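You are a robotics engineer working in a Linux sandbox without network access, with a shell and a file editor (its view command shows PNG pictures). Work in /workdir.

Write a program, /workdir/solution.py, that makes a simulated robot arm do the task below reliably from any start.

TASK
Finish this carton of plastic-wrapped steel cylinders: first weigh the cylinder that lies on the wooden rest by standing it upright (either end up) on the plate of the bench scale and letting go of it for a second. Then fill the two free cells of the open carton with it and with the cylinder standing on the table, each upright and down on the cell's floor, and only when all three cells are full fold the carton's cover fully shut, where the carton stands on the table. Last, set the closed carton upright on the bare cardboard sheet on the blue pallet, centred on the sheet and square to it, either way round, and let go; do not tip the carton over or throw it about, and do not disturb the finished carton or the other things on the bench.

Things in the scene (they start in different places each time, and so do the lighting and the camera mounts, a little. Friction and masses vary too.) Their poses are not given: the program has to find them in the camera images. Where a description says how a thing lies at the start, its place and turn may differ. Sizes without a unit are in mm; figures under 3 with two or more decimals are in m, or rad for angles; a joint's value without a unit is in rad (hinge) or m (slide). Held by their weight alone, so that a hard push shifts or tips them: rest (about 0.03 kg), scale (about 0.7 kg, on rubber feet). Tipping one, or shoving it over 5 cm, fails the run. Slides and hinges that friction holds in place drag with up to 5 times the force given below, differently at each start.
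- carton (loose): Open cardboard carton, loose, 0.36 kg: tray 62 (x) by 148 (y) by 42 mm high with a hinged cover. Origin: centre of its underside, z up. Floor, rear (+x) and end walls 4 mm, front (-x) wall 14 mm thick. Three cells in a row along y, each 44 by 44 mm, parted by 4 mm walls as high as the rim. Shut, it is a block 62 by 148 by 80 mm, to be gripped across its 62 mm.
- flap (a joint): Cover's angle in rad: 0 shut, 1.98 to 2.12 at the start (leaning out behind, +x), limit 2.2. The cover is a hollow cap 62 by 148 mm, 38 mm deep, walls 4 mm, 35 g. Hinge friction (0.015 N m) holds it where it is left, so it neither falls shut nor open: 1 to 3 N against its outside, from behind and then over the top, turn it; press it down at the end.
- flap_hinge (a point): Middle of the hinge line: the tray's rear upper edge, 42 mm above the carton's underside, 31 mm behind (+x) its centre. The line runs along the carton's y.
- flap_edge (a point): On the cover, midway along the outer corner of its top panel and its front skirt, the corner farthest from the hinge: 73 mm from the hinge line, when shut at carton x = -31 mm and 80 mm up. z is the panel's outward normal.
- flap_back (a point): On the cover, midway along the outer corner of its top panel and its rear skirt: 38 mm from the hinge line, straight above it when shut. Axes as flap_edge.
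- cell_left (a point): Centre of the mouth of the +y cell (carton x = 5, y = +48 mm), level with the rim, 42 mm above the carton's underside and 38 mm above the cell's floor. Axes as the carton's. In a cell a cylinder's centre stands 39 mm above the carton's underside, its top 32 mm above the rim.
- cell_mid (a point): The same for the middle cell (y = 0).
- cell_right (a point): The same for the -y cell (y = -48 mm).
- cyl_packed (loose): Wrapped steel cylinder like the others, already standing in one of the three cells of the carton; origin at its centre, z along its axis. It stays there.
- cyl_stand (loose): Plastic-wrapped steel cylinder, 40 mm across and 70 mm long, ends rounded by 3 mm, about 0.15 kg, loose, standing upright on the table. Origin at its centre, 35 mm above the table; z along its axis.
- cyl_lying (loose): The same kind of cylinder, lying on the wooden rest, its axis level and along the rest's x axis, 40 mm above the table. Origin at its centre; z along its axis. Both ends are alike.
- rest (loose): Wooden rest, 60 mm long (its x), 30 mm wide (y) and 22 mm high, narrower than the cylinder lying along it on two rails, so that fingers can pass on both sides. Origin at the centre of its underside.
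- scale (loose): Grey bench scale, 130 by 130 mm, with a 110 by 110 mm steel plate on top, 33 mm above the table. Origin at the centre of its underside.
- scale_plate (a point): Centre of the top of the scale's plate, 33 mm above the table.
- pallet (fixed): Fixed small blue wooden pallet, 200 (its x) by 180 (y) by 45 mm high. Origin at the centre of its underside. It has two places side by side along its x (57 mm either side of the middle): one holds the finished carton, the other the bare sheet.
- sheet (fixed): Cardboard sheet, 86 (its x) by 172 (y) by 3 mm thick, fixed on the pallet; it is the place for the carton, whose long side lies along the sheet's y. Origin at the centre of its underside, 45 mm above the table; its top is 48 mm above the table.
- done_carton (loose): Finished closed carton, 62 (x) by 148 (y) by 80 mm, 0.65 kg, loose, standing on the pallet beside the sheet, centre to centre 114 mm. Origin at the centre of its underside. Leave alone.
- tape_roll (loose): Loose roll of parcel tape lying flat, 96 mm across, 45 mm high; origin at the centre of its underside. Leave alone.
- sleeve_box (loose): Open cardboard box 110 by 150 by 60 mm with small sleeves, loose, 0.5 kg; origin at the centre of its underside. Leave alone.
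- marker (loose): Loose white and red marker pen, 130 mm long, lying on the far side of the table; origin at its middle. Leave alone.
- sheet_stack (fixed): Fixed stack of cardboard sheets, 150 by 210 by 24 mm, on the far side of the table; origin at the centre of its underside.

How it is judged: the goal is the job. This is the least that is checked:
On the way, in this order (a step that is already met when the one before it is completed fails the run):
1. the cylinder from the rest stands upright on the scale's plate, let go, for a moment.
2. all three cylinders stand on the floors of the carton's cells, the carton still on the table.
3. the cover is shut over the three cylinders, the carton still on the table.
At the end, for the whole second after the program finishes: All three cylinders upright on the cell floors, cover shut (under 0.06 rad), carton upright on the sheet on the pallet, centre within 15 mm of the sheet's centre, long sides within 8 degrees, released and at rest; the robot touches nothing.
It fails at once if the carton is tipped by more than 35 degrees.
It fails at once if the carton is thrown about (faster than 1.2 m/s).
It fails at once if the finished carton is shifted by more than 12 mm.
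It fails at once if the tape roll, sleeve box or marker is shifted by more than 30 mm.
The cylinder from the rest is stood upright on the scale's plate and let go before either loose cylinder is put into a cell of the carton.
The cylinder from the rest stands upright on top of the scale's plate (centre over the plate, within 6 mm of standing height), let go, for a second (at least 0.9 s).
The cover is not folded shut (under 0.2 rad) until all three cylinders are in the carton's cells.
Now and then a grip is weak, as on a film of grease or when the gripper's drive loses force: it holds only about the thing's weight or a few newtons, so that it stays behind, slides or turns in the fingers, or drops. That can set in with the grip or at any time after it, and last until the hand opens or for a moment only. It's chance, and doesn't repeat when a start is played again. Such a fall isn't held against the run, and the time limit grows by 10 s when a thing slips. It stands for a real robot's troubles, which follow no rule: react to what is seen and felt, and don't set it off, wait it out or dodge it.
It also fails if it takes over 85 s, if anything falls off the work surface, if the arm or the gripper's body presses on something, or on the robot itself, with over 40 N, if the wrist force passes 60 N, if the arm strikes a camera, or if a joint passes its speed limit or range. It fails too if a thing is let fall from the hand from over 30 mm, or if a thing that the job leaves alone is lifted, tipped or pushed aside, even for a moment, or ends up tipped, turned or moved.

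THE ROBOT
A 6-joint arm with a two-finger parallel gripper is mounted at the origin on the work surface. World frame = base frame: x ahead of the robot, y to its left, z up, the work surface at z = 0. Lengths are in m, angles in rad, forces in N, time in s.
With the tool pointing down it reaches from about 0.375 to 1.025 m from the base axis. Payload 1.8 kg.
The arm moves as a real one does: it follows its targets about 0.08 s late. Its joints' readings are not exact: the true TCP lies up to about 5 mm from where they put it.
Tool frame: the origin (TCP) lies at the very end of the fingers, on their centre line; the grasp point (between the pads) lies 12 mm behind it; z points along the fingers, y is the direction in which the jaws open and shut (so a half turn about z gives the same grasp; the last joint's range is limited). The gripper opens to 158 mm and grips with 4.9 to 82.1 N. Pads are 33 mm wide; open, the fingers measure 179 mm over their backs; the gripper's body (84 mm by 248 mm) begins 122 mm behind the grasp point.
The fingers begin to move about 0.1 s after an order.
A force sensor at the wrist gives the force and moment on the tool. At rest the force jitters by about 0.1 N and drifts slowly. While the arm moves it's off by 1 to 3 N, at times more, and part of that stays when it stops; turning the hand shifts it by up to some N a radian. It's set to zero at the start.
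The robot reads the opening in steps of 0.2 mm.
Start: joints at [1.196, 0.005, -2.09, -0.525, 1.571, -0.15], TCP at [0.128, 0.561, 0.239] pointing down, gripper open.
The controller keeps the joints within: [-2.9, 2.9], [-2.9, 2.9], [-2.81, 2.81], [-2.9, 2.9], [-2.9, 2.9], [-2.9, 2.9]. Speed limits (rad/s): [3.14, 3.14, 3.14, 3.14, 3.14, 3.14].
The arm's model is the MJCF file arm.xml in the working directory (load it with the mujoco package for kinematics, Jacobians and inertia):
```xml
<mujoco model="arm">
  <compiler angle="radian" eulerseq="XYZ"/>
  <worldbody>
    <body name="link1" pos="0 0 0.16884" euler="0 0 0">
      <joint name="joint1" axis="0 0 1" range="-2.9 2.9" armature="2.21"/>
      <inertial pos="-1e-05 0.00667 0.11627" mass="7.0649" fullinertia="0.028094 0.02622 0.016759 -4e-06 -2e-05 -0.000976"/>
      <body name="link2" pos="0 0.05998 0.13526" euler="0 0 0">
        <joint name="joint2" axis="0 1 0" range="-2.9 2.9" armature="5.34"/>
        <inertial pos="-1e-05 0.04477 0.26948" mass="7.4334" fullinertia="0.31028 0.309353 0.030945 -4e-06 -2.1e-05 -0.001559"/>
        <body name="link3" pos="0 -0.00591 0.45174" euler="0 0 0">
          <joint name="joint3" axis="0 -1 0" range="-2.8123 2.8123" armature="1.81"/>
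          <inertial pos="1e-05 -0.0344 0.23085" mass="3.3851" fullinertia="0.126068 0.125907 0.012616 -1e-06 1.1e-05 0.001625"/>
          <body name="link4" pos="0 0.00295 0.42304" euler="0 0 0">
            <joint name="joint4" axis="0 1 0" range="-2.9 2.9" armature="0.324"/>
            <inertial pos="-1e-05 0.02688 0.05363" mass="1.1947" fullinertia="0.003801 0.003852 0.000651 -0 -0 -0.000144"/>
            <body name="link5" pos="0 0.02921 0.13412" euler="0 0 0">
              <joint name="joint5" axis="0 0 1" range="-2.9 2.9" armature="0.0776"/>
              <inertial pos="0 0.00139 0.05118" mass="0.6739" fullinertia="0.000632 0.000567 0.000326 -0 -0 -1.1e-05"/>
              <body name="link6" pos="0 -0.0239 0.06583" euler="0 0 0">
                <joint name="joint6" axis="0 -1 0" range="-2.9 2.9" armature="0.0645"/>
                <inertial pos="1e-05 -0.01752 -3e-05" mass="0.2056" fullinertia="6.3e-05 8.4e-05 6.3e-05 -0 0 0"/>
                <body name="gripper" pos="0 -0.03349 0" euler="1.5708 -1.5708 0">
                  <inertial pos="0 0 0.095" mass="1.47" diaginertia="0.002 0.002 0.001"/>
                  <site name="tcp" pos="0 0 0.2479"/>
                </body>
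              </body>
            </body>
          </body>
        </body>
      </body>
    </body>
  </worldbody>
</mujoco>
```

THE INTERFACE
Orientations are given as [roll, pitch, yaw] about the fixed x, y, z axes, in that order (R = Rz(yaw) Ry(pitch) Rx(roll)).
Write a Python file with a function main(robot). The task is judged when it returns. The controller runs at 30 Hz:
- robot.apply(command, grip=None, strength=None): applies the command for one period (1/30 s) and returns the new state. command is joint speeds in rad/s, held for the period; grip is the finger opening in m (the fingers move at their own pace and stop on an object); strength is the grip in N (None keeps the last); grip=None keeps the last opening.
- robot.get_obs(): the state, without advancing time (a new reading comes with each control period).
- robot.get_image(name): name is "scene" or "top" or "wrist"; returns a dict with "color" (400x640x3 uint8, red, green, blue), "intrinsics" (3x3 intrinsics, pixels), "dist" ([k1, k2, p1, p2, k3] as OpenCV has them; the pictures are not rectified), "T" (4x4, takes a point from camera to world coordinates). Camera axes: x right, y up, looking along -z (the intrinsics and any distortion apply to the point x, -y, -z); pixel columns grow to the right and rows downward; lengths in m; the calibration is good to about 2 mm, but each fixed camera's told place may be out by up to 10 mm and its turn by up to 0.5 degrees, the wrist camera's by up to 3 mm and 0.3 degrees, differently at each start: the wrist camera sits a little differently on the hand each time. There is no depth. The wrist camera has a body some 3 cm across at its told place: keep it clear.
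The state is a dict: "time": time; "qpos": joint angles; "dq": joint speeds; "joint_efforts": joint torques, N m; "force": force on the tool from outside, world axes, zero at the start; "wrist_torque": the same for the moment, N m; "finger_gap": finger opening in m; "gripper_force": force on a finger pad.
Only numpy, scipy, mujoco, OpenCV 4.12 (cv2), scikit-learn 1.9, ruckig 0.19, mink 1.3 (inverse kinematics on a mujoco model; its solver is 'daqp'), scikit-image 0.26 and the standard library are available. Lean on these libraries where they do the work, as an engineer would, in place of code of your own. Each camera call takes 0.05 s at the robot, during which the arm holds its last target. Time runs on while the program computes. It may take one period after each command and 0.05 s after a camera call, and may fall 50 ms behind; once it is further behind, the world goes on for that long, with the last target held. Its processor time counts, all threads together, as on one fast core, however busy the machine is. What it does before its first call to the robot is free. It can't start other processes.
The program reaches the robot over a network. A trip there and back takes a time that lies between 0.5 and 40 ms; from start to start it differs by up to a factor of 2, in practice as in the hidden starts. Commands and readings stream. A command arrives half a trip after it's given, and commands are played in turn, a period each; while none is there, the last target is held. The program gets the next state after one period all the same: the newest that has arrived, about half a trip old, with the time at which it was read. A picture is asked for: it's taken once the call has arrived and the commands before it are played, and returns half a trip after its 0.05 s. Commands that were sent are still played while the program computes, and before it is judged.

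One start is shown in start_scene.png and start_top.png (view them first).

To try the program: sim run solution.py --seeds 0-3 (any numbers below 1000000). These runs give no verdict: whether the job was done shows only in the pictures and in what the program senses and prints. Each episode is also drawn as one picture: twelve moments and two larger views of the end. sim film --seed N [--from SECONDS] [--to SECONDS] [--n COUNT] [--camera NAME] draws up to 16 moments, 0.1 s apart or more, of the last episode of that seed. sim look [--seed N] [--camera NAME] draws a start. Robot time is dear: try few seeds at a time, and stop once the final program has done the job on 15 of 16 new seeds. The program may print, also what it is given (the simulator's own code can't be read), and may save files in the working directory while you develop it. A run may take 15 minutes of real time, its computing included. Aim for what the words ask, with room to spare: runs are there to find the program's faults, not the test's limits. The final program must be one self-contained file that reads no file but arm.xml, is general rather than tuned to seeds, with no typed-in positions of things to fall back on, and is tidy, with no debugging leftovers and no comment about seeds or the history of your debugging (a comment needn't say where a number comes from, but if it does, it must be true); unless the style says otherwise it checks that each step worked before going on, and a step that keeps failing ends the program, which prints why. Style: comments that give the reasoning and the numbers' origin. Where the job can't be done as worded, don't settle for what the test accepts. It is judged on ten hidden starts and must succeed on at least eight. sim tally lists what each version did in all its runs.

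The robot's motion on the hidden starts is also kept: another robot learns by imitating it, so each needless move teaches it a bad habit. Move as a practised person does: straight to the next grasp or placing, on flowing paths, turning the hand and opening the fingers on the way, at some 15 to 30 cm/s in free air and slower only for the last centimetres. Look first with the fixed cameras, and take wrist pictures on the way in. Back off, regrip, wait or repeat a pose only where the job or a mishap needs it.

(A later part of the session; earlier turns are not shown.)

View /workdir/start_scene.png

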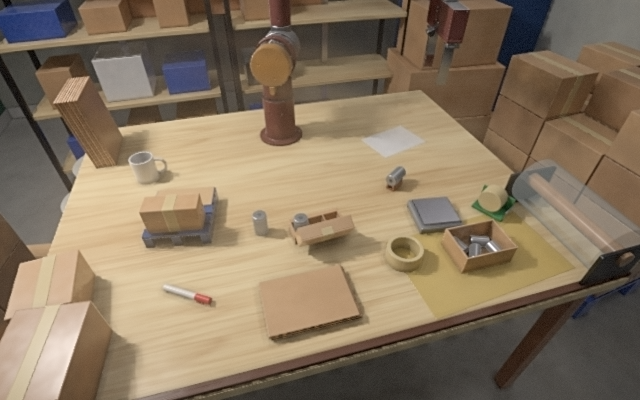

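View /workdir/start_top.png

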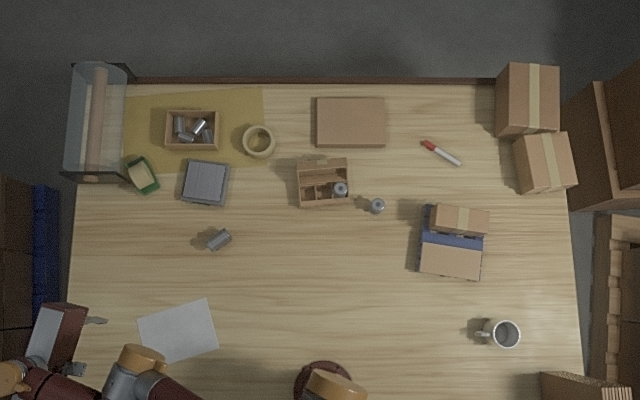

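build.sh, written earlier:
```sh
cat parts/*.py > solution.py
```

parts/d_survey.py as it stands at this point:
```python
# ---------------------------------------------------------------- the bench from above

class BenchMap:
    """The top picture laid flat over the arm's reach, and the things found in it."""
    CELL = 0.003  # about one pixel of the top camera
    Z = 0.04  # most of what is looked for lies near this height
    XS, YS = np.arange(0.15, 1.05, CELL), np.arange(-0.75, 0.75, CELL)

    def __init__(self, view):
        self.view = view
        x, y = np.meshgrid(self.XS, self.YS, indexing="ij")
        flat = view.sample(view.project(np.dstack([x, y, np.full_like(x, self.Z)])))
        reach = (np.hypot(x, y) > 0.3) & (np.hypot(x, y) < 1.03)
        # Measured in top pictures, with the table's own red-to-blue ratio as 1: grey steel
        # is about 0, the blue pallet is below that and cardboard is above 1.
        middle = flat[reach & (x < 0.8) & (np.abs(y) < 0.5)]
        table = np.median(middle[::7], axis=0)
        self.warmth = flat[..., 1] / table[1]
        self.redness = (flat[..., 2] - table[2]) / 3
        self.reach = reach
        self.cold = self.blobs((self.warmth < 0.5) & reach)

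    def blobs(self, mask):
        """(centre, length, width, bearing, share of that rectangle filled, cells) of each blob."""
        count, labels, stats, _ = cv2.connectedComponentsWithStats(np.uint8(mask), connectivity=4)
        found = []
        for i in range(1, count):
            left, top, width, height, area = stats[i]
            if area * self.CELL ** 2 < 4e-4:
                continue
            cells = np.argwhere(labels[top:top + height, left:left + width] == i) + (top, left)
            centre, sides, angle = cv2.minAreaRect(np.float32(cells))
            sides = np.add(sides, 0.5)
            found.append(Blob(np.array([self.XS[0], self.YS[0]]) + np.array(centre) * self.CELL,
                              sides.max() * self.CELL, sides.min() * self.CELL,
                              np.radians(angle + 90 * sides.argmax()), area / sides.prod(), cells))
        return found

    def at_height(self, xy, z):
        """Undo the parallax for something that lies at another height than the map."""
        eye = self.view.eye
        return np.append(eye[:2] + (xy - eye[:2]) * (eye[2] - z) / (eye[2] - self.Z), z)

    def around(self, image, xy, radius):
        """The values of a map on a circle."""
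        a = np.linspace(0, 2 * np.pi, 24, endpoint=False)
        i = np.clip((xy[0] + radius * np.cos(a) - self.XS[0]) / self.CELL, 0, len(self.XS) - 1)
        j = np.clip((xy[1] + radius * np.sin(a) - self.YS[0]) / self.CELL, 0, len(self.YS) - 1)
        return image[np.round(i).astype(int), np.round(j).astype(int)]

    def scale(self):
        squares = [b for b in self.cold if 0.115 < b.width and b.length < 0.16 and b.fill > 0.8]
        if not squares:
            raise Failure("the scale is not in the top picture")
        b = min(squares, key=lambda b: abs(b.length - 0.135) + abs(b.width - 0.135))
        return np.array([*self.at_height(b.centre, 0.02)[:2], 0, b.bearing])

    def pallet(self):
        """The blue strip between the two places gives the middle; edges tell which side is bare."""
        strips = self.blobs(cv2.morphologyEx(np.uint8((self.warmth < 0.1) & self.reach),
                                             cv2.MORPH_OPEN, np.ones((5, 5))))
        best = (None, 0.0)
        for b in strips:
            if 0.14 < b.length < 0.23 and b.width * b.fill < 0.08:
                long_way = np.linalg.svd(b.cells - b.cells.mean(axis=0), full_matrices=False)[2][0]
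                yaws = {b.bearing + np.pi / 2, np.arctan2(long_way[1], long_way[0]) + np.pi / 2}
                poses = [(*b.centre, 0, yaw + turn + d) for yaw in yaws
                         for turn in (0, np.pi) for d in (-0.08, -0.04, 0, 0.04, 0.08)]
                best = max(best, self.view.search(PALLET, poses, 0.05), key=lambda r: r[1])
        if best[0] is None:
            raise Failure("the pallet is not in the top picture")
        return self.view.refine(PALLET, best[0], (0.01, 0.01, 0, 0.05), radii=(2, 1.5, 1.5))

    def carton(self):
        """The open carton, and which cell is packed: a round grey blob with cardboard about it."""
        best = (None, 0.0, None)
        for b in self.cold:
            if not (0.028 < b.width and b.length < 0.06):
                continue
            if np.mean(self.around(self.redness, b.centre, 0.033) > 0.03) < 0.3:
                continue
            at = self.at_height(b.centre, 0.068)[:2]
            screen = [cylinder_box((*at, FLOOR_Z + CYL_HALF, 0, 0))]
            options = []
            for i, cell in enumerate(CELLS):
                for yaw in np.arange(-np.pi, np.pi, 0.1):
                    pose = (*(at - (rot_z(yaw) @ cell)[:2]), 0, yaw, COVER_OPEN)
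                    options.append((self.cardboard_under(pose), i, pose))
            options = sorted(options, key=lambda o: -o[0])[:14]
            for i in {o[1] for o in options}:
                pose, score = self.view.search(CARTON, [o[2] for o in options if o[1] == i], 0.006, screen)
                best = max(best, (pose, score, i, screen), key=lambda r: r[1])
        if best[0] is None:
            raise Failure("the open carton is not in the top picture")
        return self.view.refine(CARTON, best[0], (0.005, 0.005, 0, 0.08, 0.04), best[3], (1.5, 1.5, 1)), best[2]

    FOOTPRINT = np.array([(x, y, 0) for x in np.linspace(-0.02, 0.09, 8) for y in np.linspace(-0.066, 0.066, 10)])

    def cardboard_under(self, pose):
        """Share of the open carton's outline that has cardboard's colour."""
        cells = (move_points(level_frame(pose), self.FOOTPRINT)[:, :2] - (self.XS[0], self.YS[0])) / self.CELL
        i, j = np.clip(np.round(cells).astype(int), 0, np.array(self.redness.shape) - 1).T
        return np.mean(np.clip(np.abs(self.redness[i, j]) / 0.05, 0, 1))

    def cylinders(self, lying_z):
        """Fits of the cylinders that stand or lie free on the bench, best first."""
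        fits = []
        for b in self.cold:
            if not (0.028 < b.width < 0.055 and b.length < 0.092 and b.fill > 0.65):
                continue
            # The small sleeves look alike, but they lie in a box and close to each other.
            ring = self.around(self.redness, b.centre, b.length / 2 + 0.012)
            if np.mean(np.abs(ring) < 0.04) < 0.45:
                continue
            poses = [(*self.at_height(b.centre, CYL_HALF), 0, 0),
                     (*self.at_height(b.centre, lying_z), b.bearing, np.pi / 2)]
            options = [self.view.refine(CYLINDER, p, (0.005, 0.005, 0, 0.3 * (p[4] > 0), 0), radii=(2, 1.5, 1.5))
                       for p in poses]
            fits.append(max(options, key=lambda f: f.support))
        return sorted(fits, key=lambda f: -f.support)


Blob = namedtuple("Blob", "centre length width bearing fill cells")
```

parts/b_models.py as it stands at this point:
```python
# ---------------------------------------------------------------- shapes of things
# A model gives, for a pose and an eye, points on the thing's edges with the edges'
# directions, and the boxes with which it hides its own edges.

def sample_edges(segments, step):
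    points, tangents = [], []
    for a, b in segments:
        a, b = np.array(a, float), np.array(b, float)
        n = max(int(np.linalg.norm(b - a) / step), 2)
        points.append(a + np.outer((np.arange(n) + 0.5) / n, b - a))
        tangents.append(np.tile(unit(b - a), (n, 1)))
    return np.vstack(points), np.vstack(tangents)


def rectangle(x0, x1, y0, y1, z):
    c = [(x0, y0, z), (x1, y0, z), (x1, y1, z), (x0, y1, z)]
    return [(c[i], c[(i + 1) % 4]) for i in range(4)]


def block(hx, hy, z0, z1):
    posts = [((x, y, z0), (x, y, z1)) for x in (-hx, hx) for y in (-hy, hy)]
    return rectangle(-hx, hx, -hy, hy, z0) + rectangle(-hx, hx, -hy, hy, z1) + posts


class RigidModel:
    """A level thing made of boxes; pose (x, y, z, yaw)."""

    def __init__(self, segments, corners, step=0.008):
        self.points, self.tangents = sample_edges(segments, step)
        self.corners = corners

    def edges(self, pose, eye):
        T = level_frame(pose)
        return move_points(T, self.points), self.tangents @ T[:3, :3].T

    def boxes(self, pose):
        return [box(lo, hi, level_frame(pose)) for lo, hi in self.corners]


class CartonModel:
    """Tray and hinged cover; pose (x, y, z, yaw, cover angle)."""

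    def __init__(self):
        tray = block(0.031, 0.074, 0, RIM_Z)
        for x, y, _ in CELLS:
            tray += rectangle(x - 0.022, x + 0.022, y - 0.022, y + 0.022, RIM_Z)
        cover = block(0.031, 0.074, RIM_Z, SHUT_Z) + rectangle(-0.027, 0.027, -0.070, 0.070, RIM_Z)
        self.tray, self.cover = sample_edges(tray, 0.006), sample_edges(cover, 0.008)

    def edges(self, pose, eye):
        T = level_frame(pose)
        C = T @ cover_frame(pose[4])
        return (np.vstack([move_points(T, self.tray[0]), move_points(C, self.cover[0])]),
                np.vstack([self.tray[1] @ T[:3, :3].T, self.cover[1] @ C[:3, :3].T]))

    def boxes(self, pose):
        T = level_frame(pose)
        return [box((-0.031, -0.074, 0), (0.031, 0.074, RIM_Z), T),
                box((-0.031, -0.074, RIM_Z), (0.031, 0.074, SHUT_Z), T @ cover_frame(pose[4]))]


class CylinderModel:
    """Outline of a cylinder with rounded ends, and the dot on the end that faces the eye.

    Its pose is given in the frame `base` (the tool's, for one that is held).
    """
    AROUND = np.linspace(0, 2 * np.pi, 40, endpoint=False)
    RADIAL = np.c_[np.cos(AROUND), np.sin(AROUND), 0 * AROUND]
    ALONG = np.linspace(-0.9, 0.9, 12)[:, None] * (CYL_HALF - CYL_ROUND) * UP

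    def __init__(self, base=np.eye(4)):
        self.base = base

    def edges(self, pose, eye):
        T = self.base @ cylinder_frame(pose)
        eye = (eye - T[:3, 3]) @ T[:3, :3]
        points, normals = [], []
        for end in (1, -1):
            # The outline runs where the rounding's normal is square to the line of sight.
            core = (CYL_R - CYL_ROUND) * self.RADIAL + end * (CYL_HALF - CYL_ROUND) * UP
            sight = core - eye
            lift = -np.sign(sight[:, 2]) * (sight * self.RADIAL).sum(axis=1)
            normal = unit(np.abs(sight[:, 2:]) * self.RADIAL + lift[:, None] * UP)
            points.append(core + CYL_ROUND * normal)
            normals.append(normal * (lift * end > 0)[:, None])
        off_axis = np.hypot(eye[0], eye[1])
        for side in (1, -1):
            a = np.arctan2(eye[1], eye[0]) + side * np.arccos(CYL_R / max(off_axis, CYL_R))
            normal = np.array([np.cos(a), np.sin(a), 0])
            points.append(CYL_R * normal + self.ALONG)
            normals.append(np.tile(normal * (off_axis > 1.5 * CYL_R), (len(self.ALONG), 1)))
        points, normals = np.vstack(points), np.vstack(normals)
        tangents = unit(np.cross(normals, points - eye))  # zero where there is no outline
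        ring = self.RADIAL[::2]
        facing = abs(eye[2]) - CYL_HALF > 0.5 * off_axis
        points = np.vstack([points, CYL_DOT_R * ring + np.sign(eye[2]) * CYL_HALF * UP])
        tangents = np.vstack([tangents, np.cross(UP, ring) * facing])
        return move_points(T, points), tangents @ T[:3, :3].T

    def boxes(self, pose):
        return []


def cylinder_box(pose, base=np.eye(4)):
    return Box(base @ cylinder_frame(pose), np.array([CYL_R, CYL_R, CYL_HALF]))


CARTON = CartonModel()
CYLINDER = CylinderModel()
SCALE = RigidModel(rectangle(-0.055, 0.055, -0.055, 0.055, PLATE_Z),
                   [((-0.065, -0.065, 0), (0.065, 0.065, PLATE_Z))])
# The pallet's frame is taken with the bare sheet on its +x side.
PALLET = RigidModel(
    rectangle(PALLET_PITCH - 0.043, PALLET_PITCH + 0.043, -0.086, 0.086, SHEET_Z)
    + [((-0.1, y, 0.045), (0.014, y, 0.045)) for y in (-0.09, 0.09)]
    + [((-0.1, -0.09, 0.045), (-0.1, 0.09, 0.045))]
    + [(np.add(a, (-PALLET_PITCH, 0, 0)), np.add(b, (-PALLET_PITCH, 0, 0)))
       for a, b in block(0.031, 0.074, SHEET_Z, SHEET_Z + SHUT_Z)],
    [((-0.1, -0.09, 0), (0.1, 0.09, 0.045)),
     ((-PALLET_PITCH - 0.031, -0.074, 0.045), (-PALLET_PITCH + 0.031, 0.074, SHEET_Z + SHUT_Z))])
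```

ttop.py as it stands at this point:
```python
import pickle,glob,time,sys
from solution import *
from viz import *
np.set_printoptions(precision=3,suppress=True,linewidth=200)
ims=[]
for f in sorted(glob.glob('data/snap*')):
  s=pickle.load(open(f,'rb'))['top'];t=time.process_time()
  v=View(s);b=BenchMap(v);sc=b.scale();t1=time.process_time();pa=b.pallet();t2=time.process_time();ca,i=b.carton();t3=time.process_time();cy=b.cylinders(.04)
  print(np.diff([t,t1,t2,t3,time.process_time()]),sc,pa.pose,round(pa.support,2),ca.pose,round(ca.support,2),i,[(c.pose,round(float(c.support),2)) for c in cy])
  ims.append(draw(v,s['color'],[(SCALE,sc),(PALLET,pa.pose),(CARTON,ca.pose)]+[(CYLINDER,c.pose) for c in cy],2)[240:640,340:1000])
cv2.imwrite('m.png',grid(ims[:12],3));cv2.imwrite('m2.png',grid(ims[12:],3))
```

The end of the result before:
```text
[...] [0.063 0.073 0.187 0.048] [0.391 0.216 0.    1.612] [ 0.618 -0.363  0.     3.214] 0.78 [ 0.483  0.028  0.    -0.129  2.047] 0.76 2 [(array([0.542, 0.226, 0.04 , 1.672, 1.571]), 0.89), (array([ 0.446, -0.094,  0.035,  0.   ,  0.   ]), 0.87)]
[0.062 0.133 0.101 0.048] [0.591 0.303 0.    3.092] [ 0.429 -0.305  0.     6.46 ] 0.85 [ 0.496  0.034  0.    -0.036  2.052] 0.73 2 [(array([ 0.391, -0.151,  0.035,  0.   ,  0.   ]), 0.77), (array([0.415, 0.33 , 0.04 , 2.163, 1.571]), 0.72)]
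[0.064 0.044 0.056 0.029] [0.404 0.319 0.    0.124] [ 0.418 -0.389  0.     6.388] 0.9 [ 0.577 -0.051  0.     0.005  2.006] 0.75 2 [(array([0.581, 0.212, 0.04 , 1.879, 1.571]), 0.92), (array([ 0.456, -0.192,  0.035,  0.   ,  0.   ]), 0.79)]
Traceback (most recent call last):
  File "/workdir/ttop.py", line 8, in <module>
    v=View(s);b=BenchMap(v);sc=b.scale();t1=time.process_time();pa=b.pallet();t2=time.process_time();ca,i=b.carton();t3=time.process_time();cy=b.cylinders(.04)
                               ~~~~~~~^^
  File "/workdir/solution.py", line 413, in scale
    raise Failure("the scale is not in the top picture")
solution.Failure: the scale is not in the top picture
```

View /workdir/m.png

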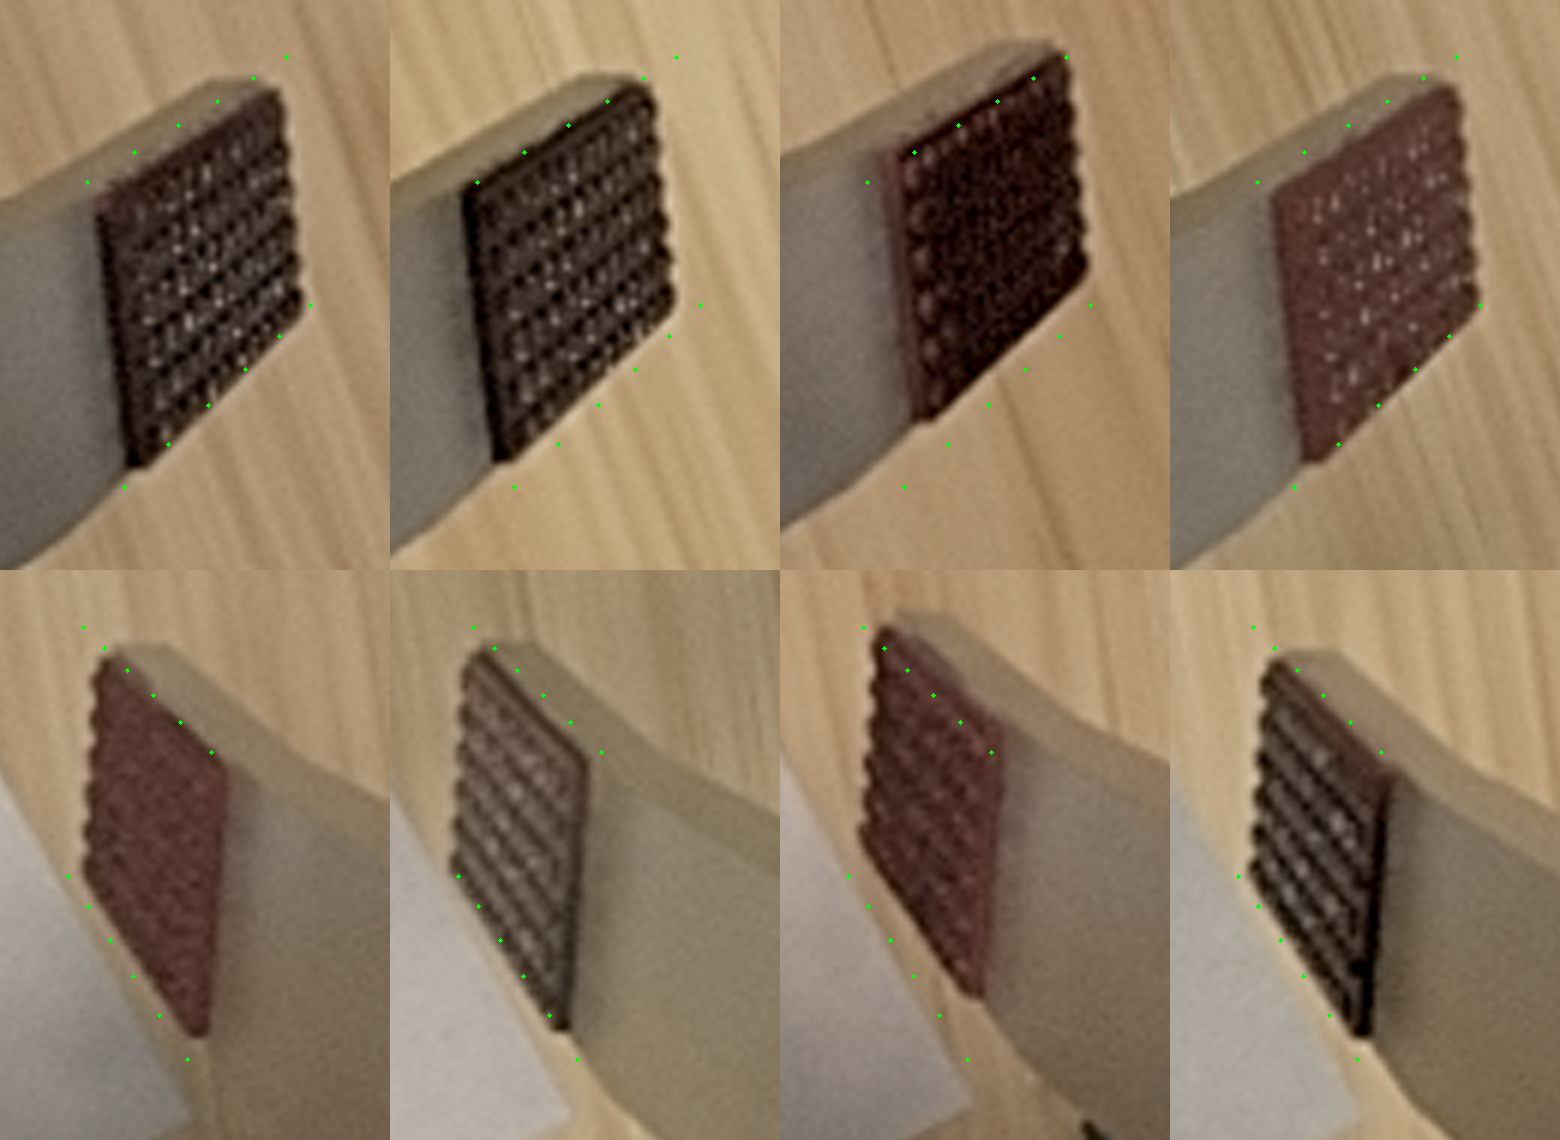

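```bash
cd /workdir; python - <<'E'
import re
p='parts/d_survey.py';s=open(p).read()
a=s.index("    def scale(self):");b=s.index("    def pallet(self):")
s=s[:a]+'''    def scale(self):
        """A grey square.  If it merges with other grey things, its edges single it out."""
        large = [b for b in self.cold if b.width > 0.11 and b.width * b.length * b.fill > 0.012]
        squares = [b for b in large if b.length < 0.15 and b.fill > 0.85]
        best = (None, 0.0)
        for b in squares or large:
            yaws = b.bearing + (np.array([-0.05, 0, 0.05]) if squares else np.arange(0, np.pi / 2, 0.08))
            found = self.view.search(SCALE, [(*b.centre, 0, yaw) for yaw in yaws], b.length / 2 - 0.04)
            best = max(best, found, key=lambda r: r[1])
        if best[0] is None:
            raise Failure("the scale is not in the top picture")
        return self.view.refine(SCALE, best[0], (0.005, 0.005, 0, 0.05), radii=(1.5, 1))

'''+s[b:]
open(p,'w').write(s)
p='parts/b_models.py';s=open(p).read()
s=s.replace("SCALE = RigidModel(rectangle(-0.055, 0.055, -0.055, 0.055, PLATE_Z),\n                   [((-0.065, -0.065, 0), (0.065, 0.065, PLATE_Z))])",
"SCALE = RigidModel(rectangle(-0.055, 0.055, -0.055, 0.055, PLATE_Z) + rectangle(-0.065, 0.065, -0.065, 0.065, 0.025),\n                   [((-0.065, -0.065, 0), (0.065, 0.065, 0.025)), ((-0.055, -0.055, 0), (0.055, 0.055, PLATE_Z))])")
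open(p,'w').write(s)
E
sh build.sh; sed -i 's/sc=b.scale();/sc=b.scale().pose;/' ttop.py; python ttop.py
```

View /workdir/m.png

```text
[0.082 0.069 0.094 0.049] [0.386 0.193 0.    3.042] [ 0.581 -0.377  0.     3.333] 0.88 [ 0.53  -0.018  0.    -0.229  2.073] 0.73 2 [(array([ 0.519, -0.141,  0.035,  0.   ,  0.   ]), 0.82), (array([0.535, 0.195, 0.04 , 1.679, 1.571]), 0.7)]
[0.074 0.128 0.057 0.046] [0.587 0.393 0.    1.562] [ 0.429 -0.299  0.     6.199] 0.85 [0.52  0.04  0.    0.168 2.031] 0.74 2 [(array([ 0.418, -0.08 ,  0.035,  0.   ,  0.   ]), 0.77), (array([0.424, 0.255, 0.04 , 1.935, 1.571]), 0.77)]
[0.048 0.076 0.057 0.044] [0.358 0.315 0.    0.097] [ 0.432 -0.323  0.     3.303] 0.75 [ 0.544  0.015  0.    -0.053  1.987] 0.76 2 [(array([0.53 , 0.406, 0.04 , 2.119, 1.571]), 0.89), (array([ 0.466, -0.138,  0.035,  0.   ,  0.   ]), 0.87), (array([ 0.548, -0.032,  0.035,  0.   ,  0.   ]), 0.87)]
[0.049 0.041 0.108 0.032] [0.391 0.215 0.    1.61 ] [ 0.618 -0.363  0.     3.214] 0.78 [ 0.483  0.028  0.    -0.129  2.047] 0.76 2 [(array([0.542, 0.226, 0.04 , 1.672, 1.571]), 0.89), (array([ 0.446, -0.094,  0.035,  0.   ,  0.   ]), 0.87)]
[0.061 0.081 0.056 0.03 ] [0.594 0.303 0.    3.097] [ 0.429 -0.305  0.     6.46 ] 0.85 [ 0.496  0.034  0.    -0.036  2.052] 0.73 2 [(array([ 0.391, -0.151,  0.035,  0.   ,  0.   ]), 0.77), (array([0.415, 0.33 , 0.04 , 2.163, 1.571]), 0.72)]
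[0.049 0.042 0.059 0.03 ] [0.406 0.319 0.    0.133] [ 0.418 -0.389  0.     6.388] 0.9 [ 0.577 -0.051  0.     0.005  2.006] 0.75 2 [(array([0.581, 0.212, 0.04 , 1.879, 1.571]), 0.92), (array([ 0.456, -0.192,  0.035,  0.   ,  0.   ]), 0.79)]
[0.138 0.104 0.077 0.051] [ 0.319  0.348 -0.     1.666] [ 0.542 -0.276  0.     3.295] 0.91 [0.43  0.012 0.    0.071 2.059] 0.69 2 [(array([ 0.438, -0.036,  0.035,  0.   ,  0.   ]), 0.94), (array([0.455, 0.24 , 0.04 , 2.409, 1.571]), 0.88), (array([ 0.406, -0.126,  0.035,  0.   ,  0.   ]), 0.75)]
[0.073 0.117 0.059 0.058] [0.524 0.19  0.    0.025] [ 0.419 -0.27   0.     3.312] 0.86 [ 0.515  0.005  0.    -0.088  2.013] 0.7 2 [(array([0.378, 0.364, 0.04 , 2.188, 1.571]), 0.95), (array([ 0.518, -0.041,  0.035,  0.   ,  0.   ]), 0.88), (array([0.695, 0.338, 0.04 , 1.108, 1.571]), 0.77), (array([ 0.439, -0.101,  0.035,  0.   ,  0.   ]), 0.76)]
[0.078 0.074 0.057 0.045] [0.294 0.327 0.    3.108] [ 0.537 -0.368  0.     3.095] 0.85 [ 0.467  0.053  0.    -0.046  2.056] 0.72 2 [(array([ 0.464, -0.147,  0.035,  0.   ,  0.   ]), 0.93), (array([0.486, 0.31 , 0.04 , 1.878, 1.571]), 0.73), (array([ 0.167, -0.504,  0.035,  0.   ,  0.   ]), 0.26)]
[0.086 0.077 0.095 0.05 ] [0.451 0.152 0.    1.651] [ 0.483 -0.24   0.     6.293] 0.8 [0.588 0.081 0.    0.041 2.053] 0.75 2 [(array([ 0.453, -0.094,  0.035,  0.   ,  0.   ]), 0.94), (array([0.594, 0.375, 0.04 , 1.788, 1.571]), 0.83)]
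[0.079 0.073 0.104 0.049] [0.637 0.259 0.    0.124] [ 0.51  -0.384  0.     3.193] 0.77 [ 0.466  0.113  0.    -0.084  2.03 ] 0.76 2 [(array([0.481, 0.336, 0.04 , 2.008, 1.571]), 0.7), (array([ 0.468, -0.096,  0.035,  0.   ,  0.   ]), 0.64)]
[0.078 0.068 0.066 0.029] [0.503 0.341 0.    0.084] [ 0.388 -0.385  0.     6.4  ] 0.92 [ 0.568  0.004  0.    -0.268  2.038] 0.69 2 [(array([ 0.51 , -0.139,  0.035,  0.   ,  0.   ]), 0.82), (array([0.422, 0.209, 0.04 , 1.956, 1.571]), 0.8)]
[0.048 0.076 0.057 0.044] [0.641 0.335 0.    1.552] [ 0.582 -0.288  0.     6.425] 0.9 [ 0.53   0.088  0.    -0.114  2.007] 0.76 2 [(array([0.472, 0.378, 0.04 , 2.135, 1.571]), 0.83), (array([ 0.474, -0.155,  0.035,  0.   ,  0.   ]), 0.81), (array([0.645, 0.643, 0.04 , 1.617, 1.571]), 0.62)]
[0.049 0.042 0.057 0.044] [0.577 0.219 0.    1.541] [ 0.494 -0.365  0.     6.317] 0.85 [ 0.543  0.046  0.    -0.263  2.   ] 0.75 2 [(array([ 0.535, -0.001,  0.035,  0.   ,  0.   ]), 0.87), (array([0.43 , 0.307, 0.04 , 2.285, 1.571]), 0.84), (array([ 0.502, -0.215,  0.035,  0.   ,  0.   ]), 0.81)]
[0.074 0.123 0.095 0.045] [0.546 0.237 0.    0.116] [ 0.483 -0.397  0.     6.321] 0.9 [ 0.485 -0.01   0.    -0.34   2.045] 0.73 2 [(array([0.36 , 0.355, 0.04 , 2.506, 1.571]), 0.94), (array([ 0.454, -0.181,  0.035,  0.   ,  0.   ]), 0.77)]
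[0.082 0.136 0.057 0.029] [0.628 0.347 0.    1.574] [ 0.615 -0.356  0.     3.3  ] 0.81 [0.534 0.152 0.    0.471 2.062] 0.8 2 [(array([0.462, 0.333, 0.04 , 1.743, 1.571]), 0.73), (array([ 0.434, -0.121,  0.035,  0.   ,  0.   ]), 0.7)]
[0.05  0.097 0.056 0.028] [0.493 0.324 0.    0.147] [ 0.509 -0.383  0.     6.248] 0.94 [ 0.479 -0.044  0.    -0.189  2.029] 0.76 2 [(array([0.476, 0.138, 0.04 , 1.948, 1.571]), 0.86), (array([ 0.406, -0.179,  0.035,  0.   ,  0.   ]), 0.75)]
[0.05  0.075 0.059 0.037] [0.501 0.348 0.    3.003] [ 0.56  -0.261  0.     3.023] 0.86 [0.484 0.061 0.    0.019 2.013] 0.69 2 [(array([0.359, 0.261, 0.04 , 2.251, 1.571]), 0.89), (array([ 0.469, -0.094,  0.035,  0.   ,  0.   ]), 0.74)]
[0.052 0.079 0.063 0.056] [0.45  0.407 0.    3.146] [ 0.498 -0.203  0.     3.171] 0.82 [0.513 0.109 0.    0.241 2.032] 0.67 2 [(array([ 0.517, -0.044,  0.035,  0.   ,  0.   ]), 0.94), (array([0.533, 0.065, 0.035, 0.   , 0.   ]), 0.9), (array([0.455, 0.243, 0.035, 0.   , 0.   ]), 0.6)]
[0.081 0.072 0.099 0.056] [0.449 0.327 0.    1.616] [ 0.462 -0.405  0.     6.471] 0.93 [ 0.512 -0.045  0.    -0.363  2.002] 0.78 2 [(array([0.434, 0.177, 0.04 , 1.717, 1.571]), 0.94), (array([ 0.466, -0.196,  0.035,  0.   ,  0.   ]), 0.65)]
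```

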